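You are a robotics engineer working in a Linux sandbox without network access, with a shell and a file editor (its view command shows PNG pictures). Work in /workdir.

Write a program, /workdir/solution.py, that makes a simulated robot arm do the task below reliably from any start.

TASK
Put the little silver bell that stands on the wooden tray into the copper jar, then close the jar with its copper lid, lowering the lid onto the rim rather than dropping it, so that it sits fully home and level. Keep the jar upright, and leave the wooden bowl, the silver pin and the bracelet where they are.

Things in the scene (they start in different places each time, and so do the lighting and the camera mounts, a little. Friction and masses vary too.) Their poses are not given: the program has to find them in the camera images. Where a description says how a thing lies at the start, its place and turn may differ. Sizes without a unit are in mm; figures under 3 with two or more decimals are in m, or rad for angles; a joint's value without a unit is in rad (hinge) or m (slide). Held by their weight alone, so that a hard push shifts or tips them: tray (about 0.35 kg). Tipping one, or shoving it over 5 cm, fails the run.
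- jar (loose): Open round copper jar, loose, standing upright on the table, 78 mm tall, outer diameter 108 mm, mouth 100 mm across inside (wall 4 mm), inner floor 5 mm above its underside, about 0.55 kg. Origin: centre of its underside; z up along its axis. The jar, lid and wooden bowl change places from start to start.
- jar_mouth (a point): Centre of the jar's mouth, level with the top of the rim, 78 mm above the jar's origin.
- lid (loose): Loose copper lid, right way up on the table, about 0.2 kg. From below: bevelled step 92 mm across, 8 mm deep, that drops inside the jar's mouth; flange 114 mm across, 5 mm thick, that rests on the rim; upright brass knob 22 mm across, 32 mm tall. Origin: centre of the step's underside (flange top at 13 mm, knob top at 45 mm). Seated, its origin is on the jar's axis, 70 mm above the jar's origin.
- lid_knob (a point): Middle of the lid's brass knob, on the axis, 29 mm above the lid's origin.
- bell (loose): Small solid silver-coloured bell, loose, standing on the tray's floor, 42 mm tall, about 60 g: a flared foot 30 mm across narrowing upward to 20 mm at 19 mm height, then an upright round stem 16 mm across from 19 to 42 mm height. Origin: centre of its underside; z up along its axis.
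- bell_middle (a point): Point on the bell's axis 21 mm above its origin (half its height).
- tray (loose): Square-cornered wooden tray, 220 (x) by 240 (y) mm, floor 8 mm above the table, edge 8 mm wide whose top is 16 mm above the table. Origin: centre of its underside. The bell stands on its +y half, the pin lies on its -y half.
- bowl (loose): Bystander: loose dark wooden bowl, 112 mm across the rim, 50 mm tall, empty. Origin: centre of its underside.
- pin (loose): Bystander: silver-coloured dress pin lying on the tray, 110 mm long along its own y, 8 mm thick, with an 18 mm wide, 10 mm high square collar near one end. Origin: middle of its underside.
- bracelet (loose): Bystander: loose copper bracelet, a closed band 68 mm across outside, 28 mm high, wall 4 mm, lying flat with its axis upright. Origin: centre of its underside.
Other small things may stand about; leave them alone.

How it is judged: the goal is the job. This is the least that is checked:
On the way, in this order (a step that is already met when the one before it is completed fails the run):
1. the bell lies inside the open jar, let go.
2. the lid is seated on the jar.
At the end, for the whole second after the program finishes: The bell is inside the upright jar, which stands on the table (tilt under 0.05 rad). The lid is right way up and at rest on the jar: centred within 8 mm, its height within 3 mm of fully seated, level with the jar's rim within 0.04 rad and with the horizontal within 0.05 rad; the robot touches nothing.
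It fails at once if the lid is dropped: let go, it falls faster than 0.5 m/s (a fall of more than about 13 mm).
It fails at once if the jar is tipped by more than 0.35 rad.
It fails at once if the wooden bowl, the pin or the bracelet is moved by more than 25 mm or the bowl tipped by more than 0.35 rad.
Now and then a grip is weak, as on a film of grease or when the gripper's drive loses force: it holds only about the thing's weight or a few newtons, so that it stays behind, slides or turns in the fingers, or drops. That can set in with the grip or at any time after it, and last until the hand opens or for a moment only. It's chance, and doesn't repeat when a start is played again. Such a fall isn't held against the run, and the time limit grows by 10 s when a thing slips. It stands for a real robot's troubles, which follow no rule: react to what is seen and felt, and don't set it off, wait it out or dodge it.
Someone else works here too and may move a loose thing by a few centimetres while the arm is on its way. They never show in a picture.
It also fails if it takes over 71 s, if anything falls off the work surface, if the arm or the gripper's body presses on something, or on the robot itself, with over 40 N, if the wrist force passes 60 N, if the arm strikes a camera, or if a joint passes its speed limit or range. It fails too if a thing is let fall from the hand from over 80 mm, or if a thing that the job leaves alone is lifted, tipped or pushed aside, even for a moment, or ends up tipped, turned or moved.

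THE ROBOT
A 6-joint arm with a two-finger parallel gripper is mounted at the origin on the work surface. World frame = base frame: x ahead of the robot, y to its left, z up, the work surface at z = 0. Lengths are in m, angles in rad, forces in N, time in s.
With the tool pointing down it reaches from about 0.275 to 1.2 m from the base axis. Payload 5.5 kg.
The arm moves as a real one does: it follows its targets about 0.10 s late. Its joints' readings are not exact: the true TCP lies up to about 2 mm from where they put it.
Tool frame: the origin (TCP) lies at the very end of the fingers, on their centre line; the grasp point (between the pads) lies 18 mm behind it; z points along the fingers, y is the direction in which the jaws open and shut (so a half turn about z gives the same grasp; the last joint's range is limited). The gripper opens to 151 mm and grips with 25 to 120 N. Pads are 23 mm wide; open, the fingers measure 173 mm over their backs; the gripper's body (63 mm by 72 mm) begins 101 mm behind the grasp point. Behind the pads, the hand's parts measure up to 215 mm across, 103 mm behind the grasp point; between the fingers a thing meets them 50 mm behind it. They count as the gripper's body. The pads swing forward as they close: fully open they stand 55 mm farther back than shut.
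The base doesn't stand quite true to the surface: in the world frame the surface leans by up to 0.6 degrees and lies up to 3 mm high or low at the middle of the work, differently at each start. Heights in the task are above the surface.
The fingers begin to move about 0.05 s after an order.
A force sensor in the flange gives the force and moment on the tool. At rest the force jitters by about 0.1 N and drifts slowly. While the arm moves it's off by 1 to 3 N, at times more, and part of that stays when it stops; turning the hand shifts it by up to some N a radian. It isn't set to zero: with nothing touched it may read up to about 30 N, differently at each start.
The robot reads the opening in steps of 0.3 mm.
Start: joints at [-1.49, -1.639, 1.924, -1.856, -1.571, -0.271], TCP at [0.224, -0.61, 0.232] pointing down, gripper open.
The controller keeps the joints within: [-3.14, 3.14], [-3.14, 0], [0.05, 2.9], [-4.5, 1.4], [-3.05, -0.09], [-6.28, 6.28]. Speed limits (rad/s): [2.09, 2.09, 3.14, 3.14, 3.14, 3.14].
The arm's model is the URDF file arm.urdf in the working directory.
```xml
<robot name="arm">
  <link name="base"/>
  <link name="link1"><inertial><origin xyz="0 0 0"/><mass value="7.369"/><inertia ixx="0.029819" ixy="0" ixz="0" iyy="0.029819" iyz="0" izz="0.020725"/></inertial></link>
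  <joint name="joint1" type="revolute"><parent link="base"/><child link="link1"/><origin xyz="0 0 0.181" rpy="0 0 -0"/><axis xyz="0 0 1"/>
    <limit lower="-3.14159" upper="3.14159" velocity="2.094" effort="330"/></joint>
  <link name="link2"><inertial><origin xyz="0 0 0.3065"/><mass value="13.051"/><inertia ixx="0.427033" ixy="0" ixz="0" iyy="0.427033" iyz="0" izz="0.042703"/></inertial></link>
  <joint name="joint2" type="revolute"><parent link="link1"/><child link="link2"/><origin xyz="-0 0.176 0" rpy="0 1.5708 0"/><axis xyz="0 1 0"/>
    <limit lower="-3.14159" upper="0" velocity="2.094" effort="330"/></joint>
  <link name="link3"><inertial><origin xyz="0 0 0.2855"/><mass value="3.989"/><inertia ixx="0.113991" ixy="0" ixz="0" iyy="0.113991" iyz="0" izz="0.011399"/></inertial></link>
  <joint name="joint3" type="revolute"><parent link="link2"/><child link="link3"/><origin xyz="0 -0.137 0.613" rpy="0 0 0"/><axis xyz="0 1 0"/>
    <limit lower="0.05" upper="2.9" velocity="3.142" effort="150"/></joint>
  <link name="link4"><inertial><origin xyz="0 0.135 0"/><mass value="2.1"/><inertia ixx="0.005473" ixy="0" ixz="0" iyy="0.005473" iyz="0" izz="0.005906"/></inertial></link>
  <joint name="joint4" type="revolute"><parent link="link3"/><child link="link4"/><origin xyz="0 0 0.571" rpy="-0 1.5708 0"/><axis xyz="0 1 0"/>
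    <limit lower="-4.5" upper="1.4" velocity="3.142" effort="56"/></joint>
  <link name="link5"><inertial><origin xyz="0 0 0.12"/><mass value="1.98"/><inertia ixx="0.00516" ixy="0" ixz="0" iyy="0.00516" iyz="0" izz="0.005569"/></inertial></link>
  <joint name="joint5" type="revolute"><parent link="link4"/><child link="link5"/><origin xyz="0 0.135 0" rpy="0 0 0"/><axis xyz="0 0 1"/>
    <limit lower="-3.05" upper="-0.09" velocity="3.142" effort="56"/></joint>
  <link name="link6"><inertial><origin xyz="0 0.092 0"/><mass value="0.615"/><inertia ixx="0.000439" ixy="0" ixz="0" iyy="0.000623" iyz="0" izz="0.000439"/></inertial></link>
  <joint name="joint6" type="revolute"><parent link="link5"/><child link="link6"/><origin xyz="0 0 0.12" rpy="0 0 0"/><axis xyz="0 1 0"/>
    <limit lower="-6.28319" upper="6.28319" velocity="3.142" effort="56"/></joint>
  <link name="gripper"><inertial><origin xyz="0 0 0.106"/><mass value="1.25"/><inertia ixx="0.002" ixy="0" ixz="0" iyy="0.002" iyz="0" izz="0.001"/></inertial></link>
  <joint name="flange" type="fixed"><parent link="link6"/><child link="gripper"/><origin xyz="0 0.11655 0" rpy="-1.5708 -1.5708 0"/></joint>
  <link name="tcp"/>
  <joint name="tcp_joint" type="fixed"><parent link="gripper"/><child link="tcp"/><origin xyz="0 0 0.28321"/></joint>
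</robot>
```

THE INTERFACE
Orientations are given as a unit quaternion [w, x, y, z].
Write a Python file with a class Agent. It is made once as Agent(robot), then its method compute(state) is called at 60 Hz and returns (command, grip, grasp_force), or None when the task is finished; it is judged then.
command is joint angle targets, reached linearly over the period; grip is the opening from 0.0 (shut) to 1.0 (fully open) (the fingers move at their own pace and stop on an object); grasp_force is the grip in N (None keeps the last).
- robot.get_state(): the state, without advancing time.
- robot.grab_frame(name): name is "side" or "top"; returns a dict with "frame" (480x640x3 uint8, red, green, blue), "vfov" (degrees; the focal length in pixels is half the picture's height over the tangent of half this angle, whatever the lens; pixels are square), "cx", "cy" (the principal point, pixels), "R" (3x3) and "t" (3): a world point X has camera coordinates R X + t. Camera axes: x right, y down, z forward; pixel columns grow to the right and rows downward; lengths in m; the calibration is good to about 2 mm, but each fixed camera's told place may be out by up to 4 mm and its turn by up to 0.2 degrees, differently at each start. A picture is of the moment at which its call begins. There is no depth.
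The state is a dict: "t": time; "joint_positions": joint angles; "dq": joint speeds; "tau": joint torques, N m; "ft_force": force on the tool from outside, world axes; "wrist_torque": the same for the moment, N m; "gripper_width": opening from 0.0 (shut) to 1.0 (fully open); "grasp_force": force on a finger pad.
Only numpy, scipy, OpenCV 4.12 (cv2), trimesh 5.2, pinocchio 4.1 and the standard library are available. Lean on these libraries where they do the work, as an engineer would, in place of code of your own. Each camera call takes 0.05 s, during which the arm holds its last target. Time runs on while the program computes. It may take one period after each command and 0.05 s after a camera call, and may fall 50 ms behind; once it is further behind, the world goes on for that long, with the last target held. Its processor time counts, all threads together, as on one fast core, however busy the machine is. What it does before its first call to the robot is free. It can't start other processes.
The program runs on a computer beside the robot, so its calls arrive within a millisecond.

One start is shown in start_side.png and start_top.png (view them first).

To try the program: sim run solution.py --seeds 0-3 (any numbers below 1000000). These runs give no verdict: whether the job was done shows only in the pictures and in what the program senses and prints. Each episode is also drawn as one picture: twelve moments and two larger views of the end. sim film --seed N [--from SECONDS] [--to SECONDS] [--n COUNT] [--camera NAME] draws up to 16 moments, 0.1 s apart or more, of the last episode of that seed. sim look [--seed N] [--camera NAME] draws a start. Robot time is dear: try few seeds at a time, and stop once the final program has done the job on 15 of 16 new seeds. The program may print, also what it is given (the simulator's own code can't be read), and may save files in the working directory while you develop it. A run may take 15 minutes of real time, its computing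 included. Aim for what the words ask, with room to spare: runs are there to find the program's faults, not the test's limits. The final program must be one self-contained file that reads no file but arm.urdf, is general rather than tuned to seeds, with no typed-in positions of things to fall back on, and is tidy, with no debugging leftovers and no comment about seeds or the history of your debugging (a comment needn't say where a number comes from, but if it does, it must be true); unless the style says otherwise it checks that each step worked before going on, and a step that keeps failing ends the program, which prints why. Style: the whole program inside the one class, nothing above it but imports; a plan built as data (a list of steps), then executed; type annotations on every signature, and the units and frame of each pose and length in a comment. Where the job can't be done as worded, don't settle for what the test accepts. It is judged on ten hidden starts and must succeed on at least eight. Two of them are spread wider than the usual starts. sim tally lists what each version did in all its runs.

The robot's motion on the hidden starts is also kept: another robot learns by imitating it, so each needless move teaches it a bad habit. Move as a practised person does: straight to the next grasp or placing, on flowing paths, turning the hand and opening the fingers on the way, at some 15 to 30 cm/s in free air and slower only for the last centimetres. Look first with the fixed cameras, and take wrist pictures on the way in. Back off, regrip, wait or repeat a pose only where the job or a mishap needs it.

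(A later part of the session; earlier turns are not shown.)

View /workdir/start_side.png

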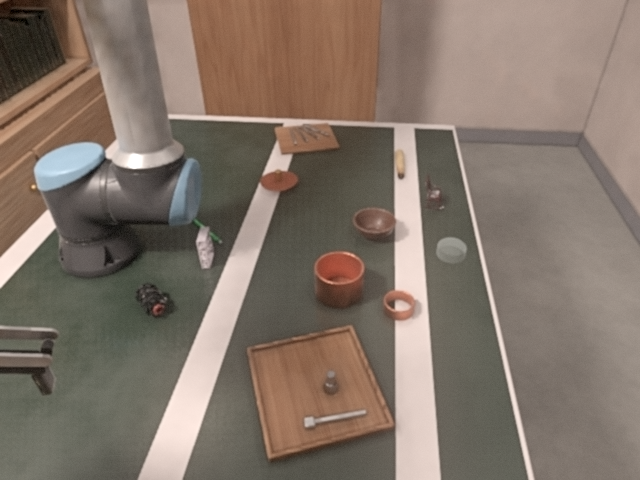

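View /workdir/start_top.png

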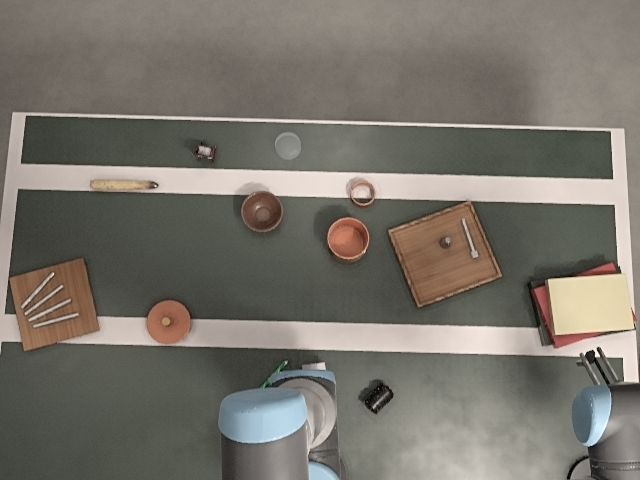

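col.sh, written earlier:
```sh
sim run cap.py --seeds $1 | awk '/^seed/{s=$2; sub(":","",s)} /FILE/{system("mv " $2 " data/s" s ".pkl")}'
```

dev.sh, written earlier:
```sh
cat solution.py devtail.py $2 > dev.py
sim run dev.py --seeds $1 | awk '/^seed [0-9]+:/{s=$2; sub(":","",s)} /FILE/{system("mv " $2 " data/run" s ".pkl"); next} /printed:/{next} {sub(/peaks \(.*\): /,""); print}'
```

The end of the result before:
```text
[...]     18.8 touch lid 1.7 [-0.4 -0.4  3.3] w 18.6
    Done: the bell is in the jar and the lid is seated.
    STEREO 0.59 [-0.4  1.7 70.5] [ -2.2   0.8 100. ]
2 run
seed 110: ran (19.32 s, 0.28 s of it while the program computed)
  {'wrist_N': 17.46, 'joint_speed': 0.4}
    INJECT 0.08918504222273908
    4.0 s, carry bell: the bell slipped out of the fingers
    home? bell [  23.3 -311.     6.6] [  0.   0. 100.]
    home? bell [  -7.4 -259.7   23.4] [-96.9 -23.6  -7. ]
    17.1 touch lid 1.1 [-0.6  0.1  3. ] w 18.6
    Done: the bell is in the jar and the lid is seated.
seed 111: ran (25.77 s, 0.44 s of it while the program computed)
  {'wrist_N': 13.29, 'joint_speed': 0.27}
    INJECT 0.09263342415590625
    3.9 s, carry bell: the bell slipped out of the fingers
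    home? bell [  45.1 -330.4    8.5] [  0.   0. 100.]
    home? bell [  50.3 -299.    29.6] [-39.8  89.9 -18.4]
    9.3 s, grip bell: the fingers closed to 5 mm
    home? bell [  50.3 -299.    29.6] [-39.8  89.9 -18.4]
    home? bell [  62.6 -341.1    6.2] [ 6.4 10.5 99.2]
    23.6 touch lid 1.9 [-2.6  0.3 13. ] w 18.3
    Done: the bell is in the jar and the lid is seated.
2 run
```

```bash
cd /workdir; sim run solution.py --seeds 2000-2007 | sed 's/peaks (.*): //' | grep -v printed: | tee f1.txt
```

```text
seed 2000: ran (18.87 s, 0.07 s of it while the program computed)
  {'wrist_N': 12.42, 'joint_speed': 0.27}; upsets: ['jar was moved 18 mm at 5.2 s']
    11.1 s, carry lid: the lid slipped out of the fingers
    Done: the bell is in the jar and the lid is seated.
seed 2001: ran (14.92 s, 0.07 s of it while the program computed)
  {'wrist_N': 14.27, 'joint_speed': 0.24}
    Done: the bell is in the jar and the lid is seated.
seed 2002: ran (14.11 s, 0.07 s of it while the program computed)
  {'wrist_N': 11.63, 'joint_speed': 0.27}
    Done: the bell is in the jar and the lid is seated.
seed 2003: ran (15.3 s, 0.08 s of it while the program computed)
  {'wrist_N': 13.77, 'joint_speed': 0.39}
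    Done: the bell is in the jar and the lid is seated.
seed 2004: ran (14.15 s, 0.07 s of it while the program computed)
  {'wrist_N': 13.73, 'joint_speed': 0.26}; upsets: ['jar was moved 35 mm at 4.2 s']
    Done: the bell is in the jar and the lid is seated.
seed 2005: ran (15.38 s, 0.07 s of it while the program computed)
  {'wrist_N': 12.61, 'joint_speed': 0.3}; upsets: ['jar was moved 27 mm at 5.6 s']
    Done: the bell is in the jar and the lid is seated.
seed 2006: ran (15.76 s, 0.09 s of it while the program computed)
  {'wrist_N': 13.53, 'joint_speed': 0.23}; upsets: ['jar was moved 24 mm at 5.5 s']
    Done: the bell is in the jar and the lid is seated.
seed 2007: ran (14.37 s, 0.07 s of it while the program computed)
  {'wrist_N': 13.4, 'joint_speed': 0.27}; upsets: ['jar was moved 34 mm at 5.2 s']
    Done: the bell is in the jar and the lid is seated.
seed 2000 drawn, picture: /workdir/pics/film_159_2000.png
seed 2001 drawn, picture: /workdir/pics/film_159_2001.png
seed 2002 drawn, picture: /workdir/pics/film_159_2002.png
seed 2003 drawn, picture: /workdir/pics/film_159_2003.png
seed 2004 drawn, picture: /workdir/pics/film_159_2004.png
seed 2005 drawn, picture: /workdir/pics/film_159_2005.png
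seed 2006 drawn, picture: /workdir/pics/film_159_2006.png
seed 2007 drawn, picture: /workdir/pics/film_159_2007.png
8 run
```

```bash
cd /workdir; sim run solution.py --seeds 2008-2015 | sed 's/peaks (.*): //' | grep -Ev 'printed:|drawn'; cat > e.py <<'E'
import cv2,glob,numpy as np
for n,r in(('z.png',range(2000,2008)),('z2.png',range(2008,2016))):
    t=[]
    for s in r:
        im=cv2.imread(sorted(glob.glob(f'pics/film_*_{s}.png'))[-1])[675:,600:][80:440,170:430]; im=cv2.resize(im,None,fx=1.9,fy=1.9,interpolation=cv2.INTER_CUBIC); cv2.putText(im,str(s),(5,25),0,.8,(0,255,255),2); t.append(im)
    cv2.imwrite(n,np.vstack([np.hstack(t[:4]),np.hstack(t[4:])]))
E
python3 e.py; sim tally | tail -32 | cut -c1-230
```

View /workdir/z.png

View /workdir/z2.png

```text
seed 2008: ran (14.0 s, 0.08 s of it while the program computed)
  {'wrist_N': 10.75, 'joint_speed': 0.26}
    Done: the bell is in the jar and the lid is seated.
seed 2009: ran (16.95 s, 0.08 s of it while the program computed)
  {'wrist_N': 14.29, 'joint_speed': 0.26}; upsets: ['jar was moved 31 mm at 2.4 s']
    3.8 s, carry bell: the bell slipped out of the fingers
    Done: the bell is in the jar and the lid is seated.
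seed 2010: ran (15.26 s, 0.07 s of it while the program computed)
  {'wrist_N': 13.14, 'joint_speed': 0.27}
    Done: the bell is in the jar and the lid is seated.
seed 2011: ran (14.88 s, 0.07 s of it while the program computed)
  {'wrist_N': 15.76, 'joint_speed': 0.26}; upsets: ['jar was moved 30 mm at 3.9 s']
    Done: the bell is in the jar and the lid is seated.
seed 2012: ran (13.35 s, 0.07 s of it while the program computed)
  {'wrist_N': 13.16, 'joint_speed': 0.34}
    Done: the bell is in the jar and the lid is seated.
seed 2013: ran (14.44 s, 0.07 s of it while the program computed)
  {'wrist_N': 11.35, 'joint_speed': 0.23}; upsets: ['jar was moved 24 mm at 4.8 s']
    Done: the bell is in the jar and the lid is seated.
seed 2014: ran (17.32 s, 0.07 s of it while the program computed)
  {'wrist_N': 11.05, 'joint_speed': 0.27}; upsets: ['jar was moved 28 mm at 7.1 s']
    3.4 s, carry bell: the bell slipped out of the fingers
    Done: the bell is in the jar and the lid is seated.
seed 2015: ran (16.0 s, 0.07 s of it while the program computed)
  {'wrist_N': 14.18, 'joint_speed': 0.29}; upsets: ['jar was moved 31 mm at 4.8 s']
    Done: the bell is in the jar and the lid is seated.
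8 run
versions 1-14: 111 runs
version 15, dev.py: 2 runs, on seeds 22-23; peak wrist force 33 N, highest fall 0 mm, largest shift of a thing to be left alone 0 mm
version 16, dev.py: 6 runs, on seeds 25-30; peak wrist force 15 N, highest fall 32 mm, largest shift of a thing to be left alone 0 mm
version 17, dev.py: 4 runs, on seeds 27,31-33; peak wrist force 15 N, highest fall 34 mm, largest shift of a thing to be left alone 0 mm
version 18, dev.py: 3 runs, on seeds 34-36; peak wrist force 71 N, highest fall 122 mm, largest shift of a thing to be left alone 0 mm
version 19, dev.py: 1 runs, on seeds 23; peak wrist force 23 N, highest fall 0 mm, largest shift of a thing to be left alone 0 mm
version 20, dev.py: 4 runs, on seeds 34-37; peak wrist force 29 N, highest fall 90 mm, largest shift of a thing to be left alone 0 mm
version 21, dev.py: 4 runs, on seeds 41,52,64,67; peak wrist force 14 N, highest fall 0 mm, largest shift of a thing to be left alone 0 mm
version 22, dev.py: 8 runs, on seeds 41,52,67,100-104; peak wrist force 14 N, highest fall 0 mm, largest shift of a thing to be left alone 0 mm
version 23, dev.py: 4 runs, on seeds 105-108; peak wrist force 13 N, highest fall 0 mm, largest shift of a thing to be left alone 0 mm
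version 24, dev.py: 2 runs, on seeds 106,109; peak wrist force 13 N, highest fall 39 mm, largest shift of a thing to be left alone 0 mm
version 25, dev.py: 2 runs, on seeds 110-111; peak wrist force 18 N, highest fall 50 mm, largest shift of a thing to be left alone 1 mm
version 26, solution.py as it stands: 16 runs, on seeds 2000-2015; peak wrist force 16 N, highest fall 1 mm, largest shift of a thing to be left alone 0 mm
```

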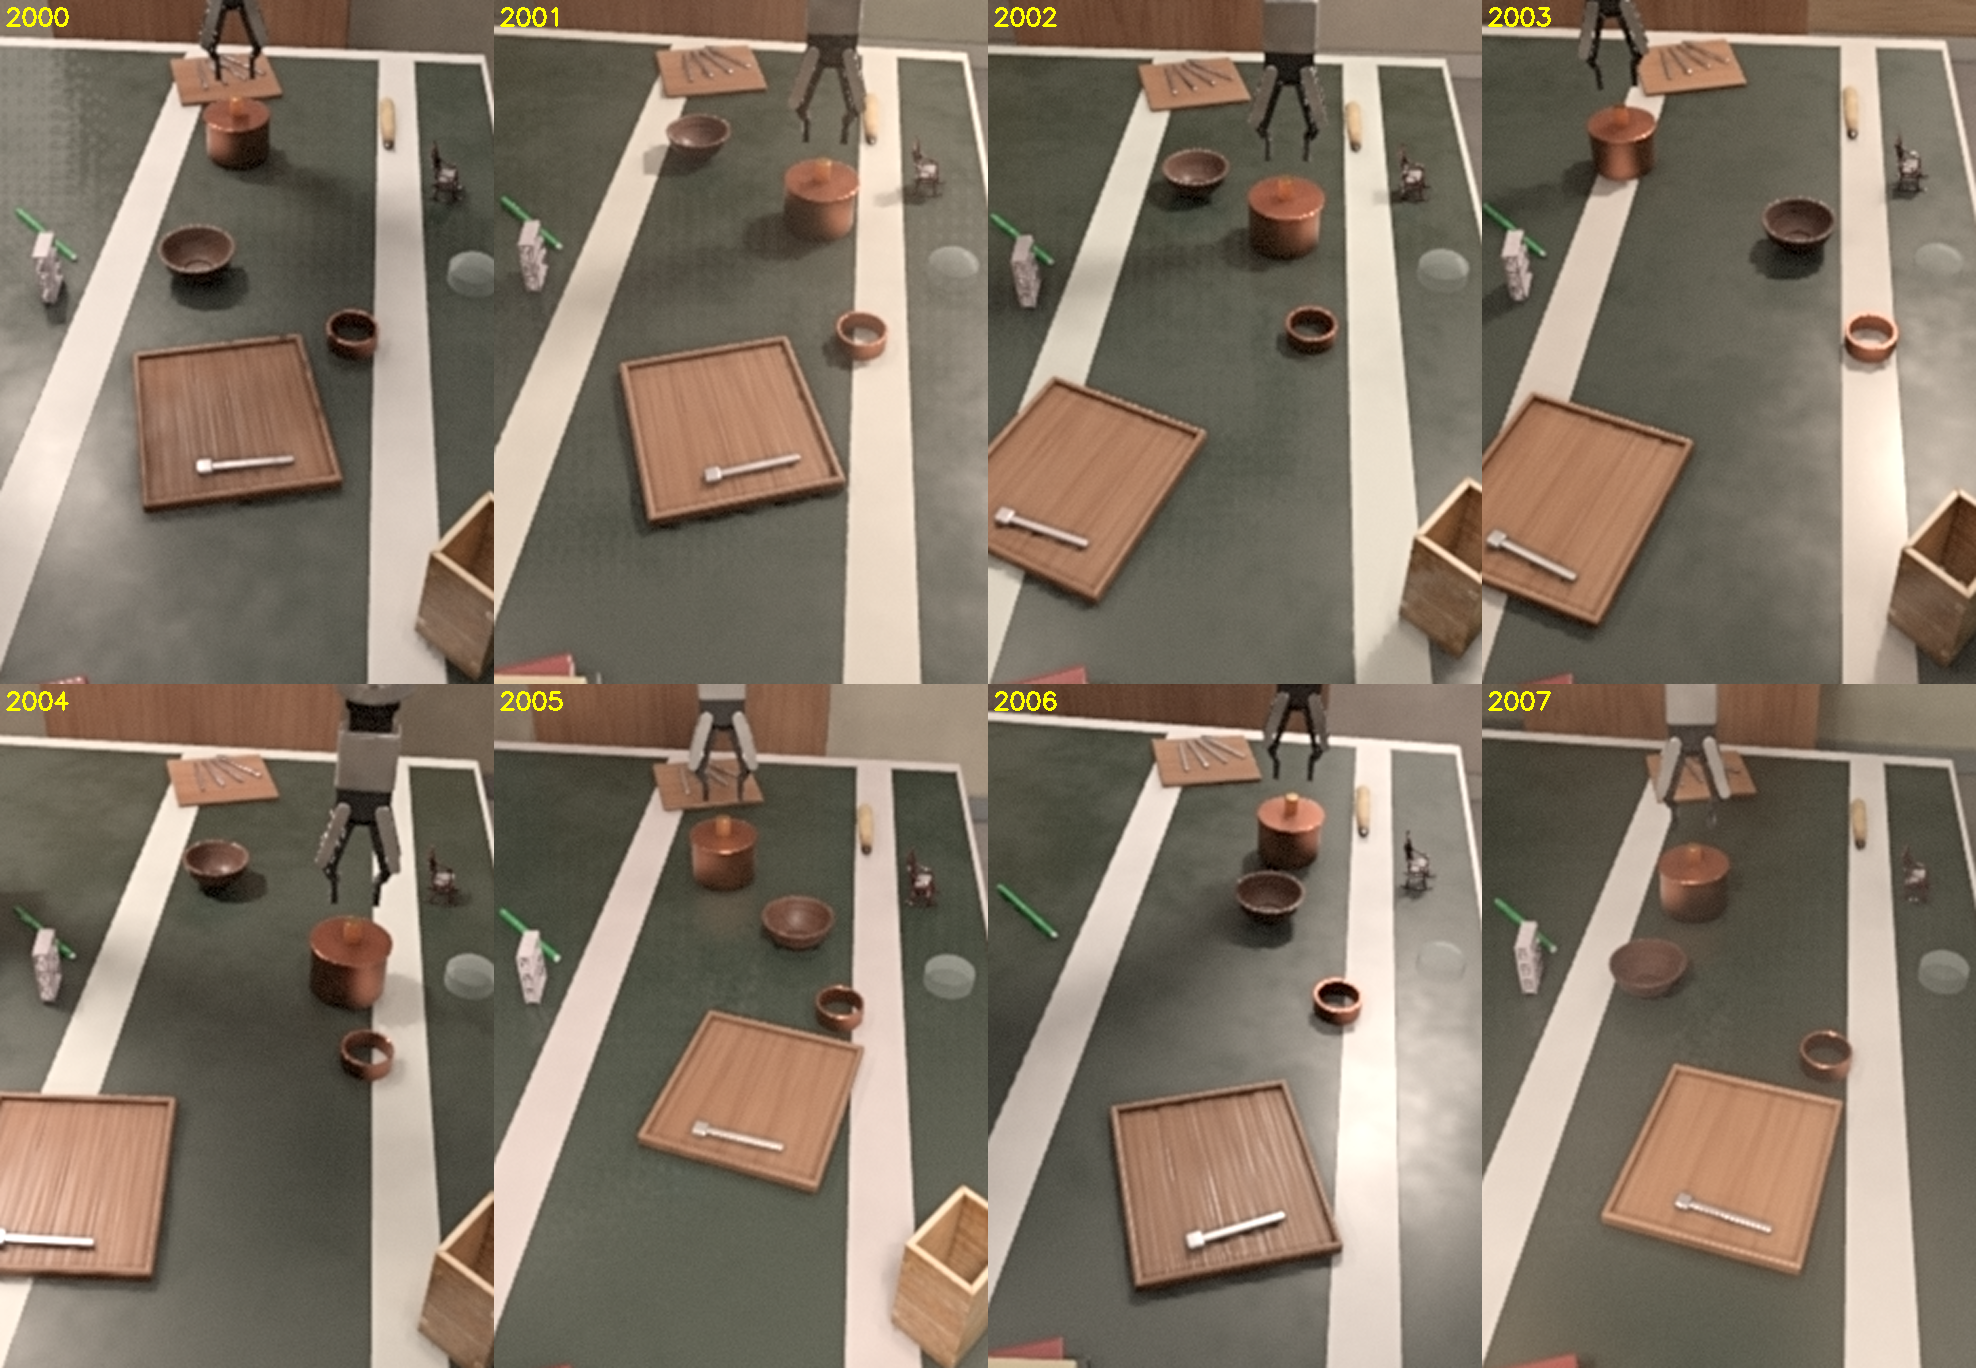

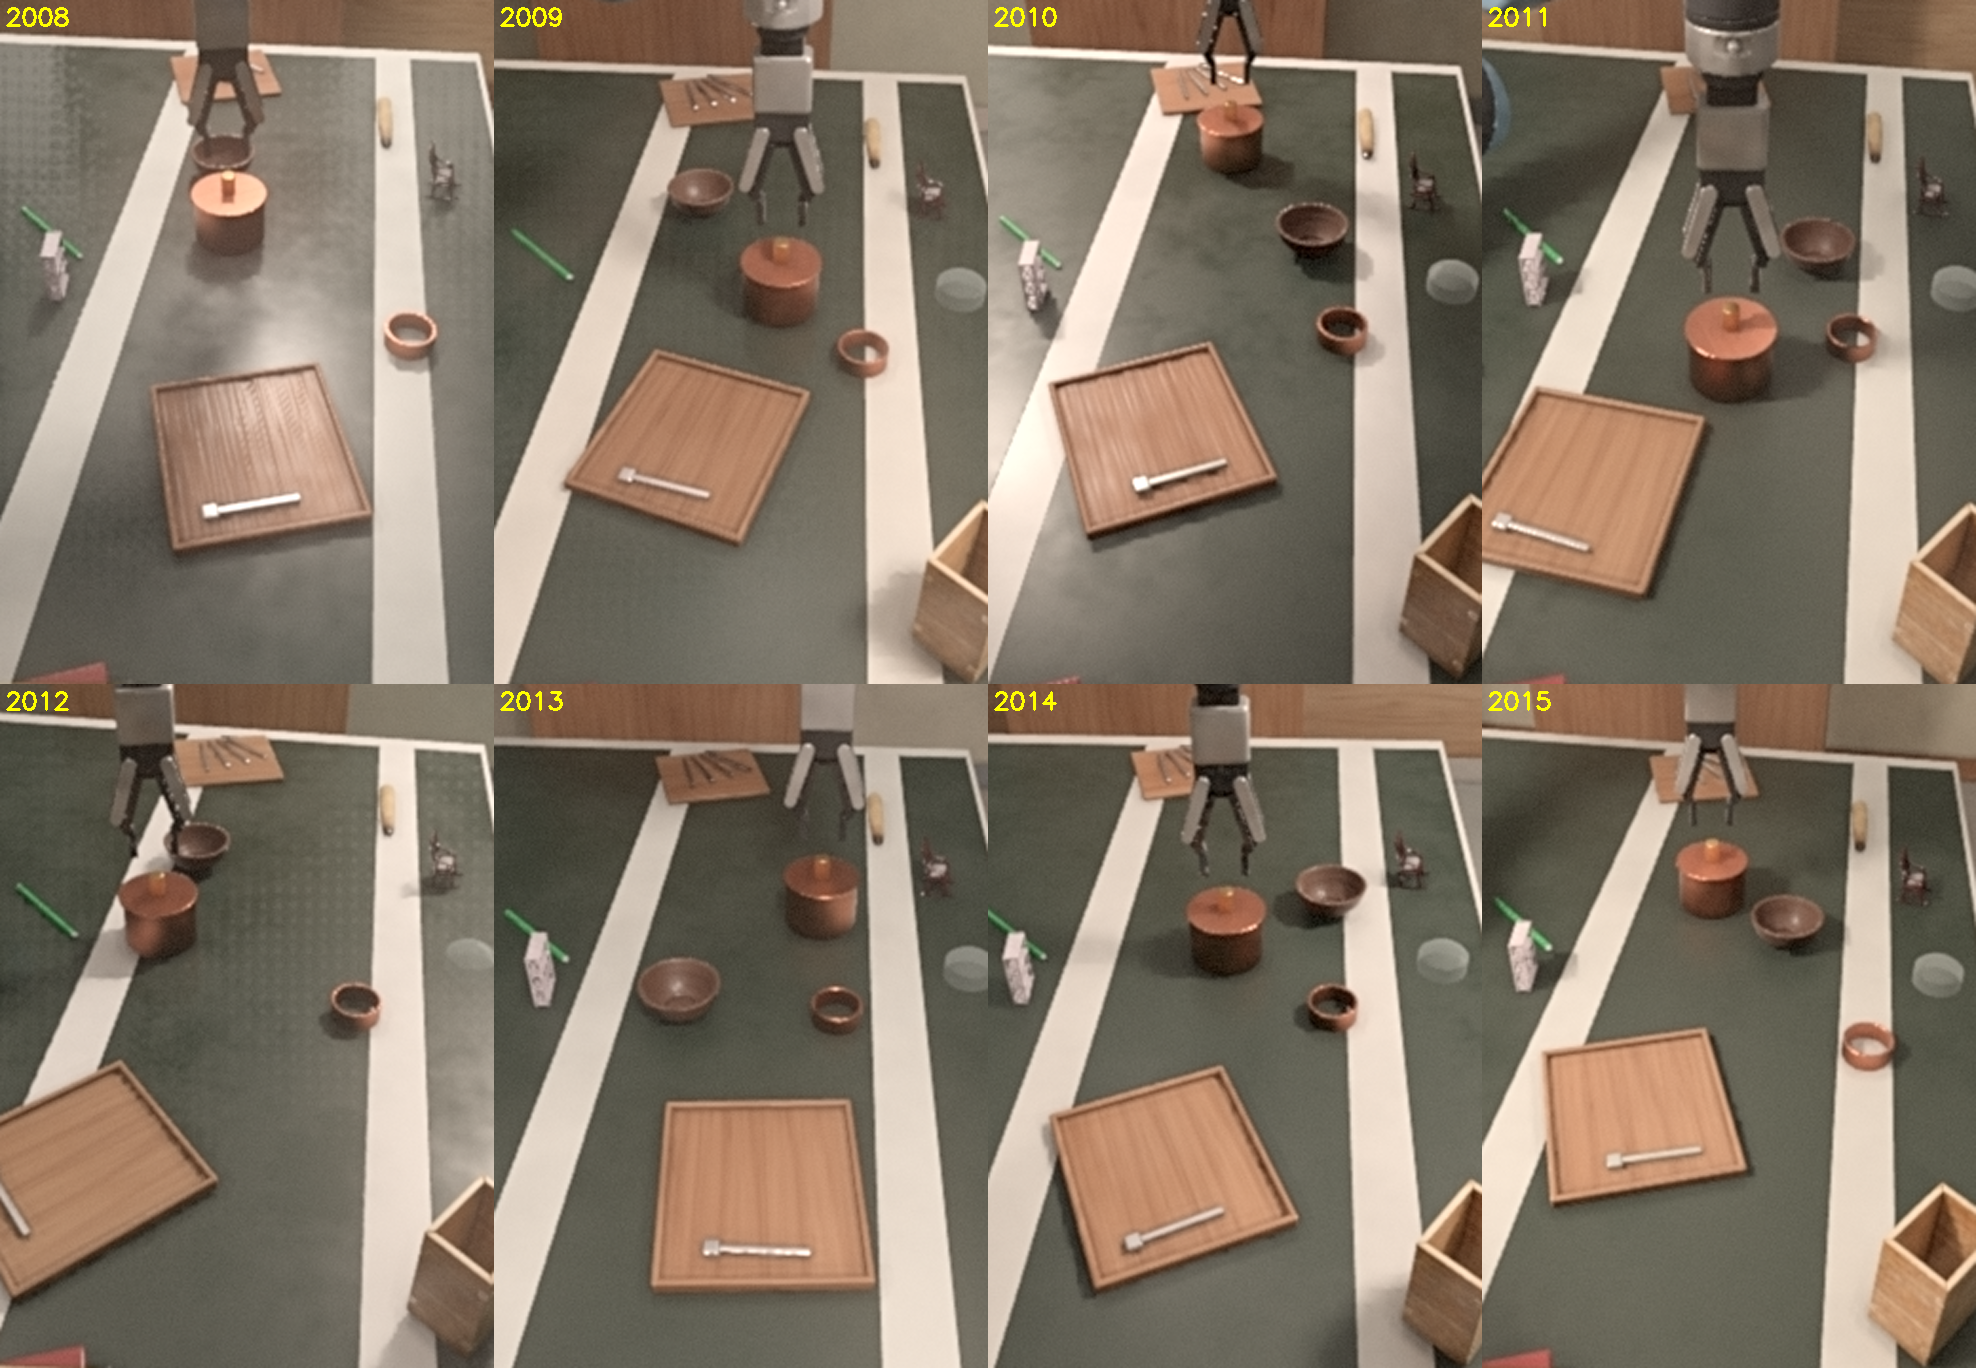

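```bash
cd /workdir; python3 - <<'E'
import ast,re
s=open('solution.py').read(); t=ast.parse(s)
print([type(n).__name__ for n in t.body if not isinstance(n,(ast.Import,ast.ImportFrom))])
print('unannotated',[f.name for f in ast.walk(t) if isinstance(f,ast.FunctionDef) and (f.returns is None or any(a.annotation is None and a.arg!='self' for a in f.args.args))])
print('unused',[n for n in set(re.findall(r'def (_[a-z]\w+)',s)+re.findall(r'^    ([A-Z_]+) =',s,re.M)) if len(re.findall(r'\b'+n+r'\b',s))<2], re.findall('seed|debug',s))
E
rm -rf data __pycache__ cap.py col.sh mont.py z.py vis.py ex.py l.py off.py p.py ed.py dev.py dev.sh devtail.py show.py f.py rs.py ij.py i.py t.py sp.py e.py inj_*.py o.txt f1.txt z.png z2.png m_top.png m_side.png; ls; sim tally | tail -1
```

```text
['ClassDef']
unannotated []
unused [] []
arm.urdf
pics
solution.py
start_side.png
start_top.png
version 26, solution.py as it stands: 16 runs, on seeds 2000-2015; peak wrist force 16 N, highest fall 1 mm, largest shift of a thing to be left alone 0 mm
```

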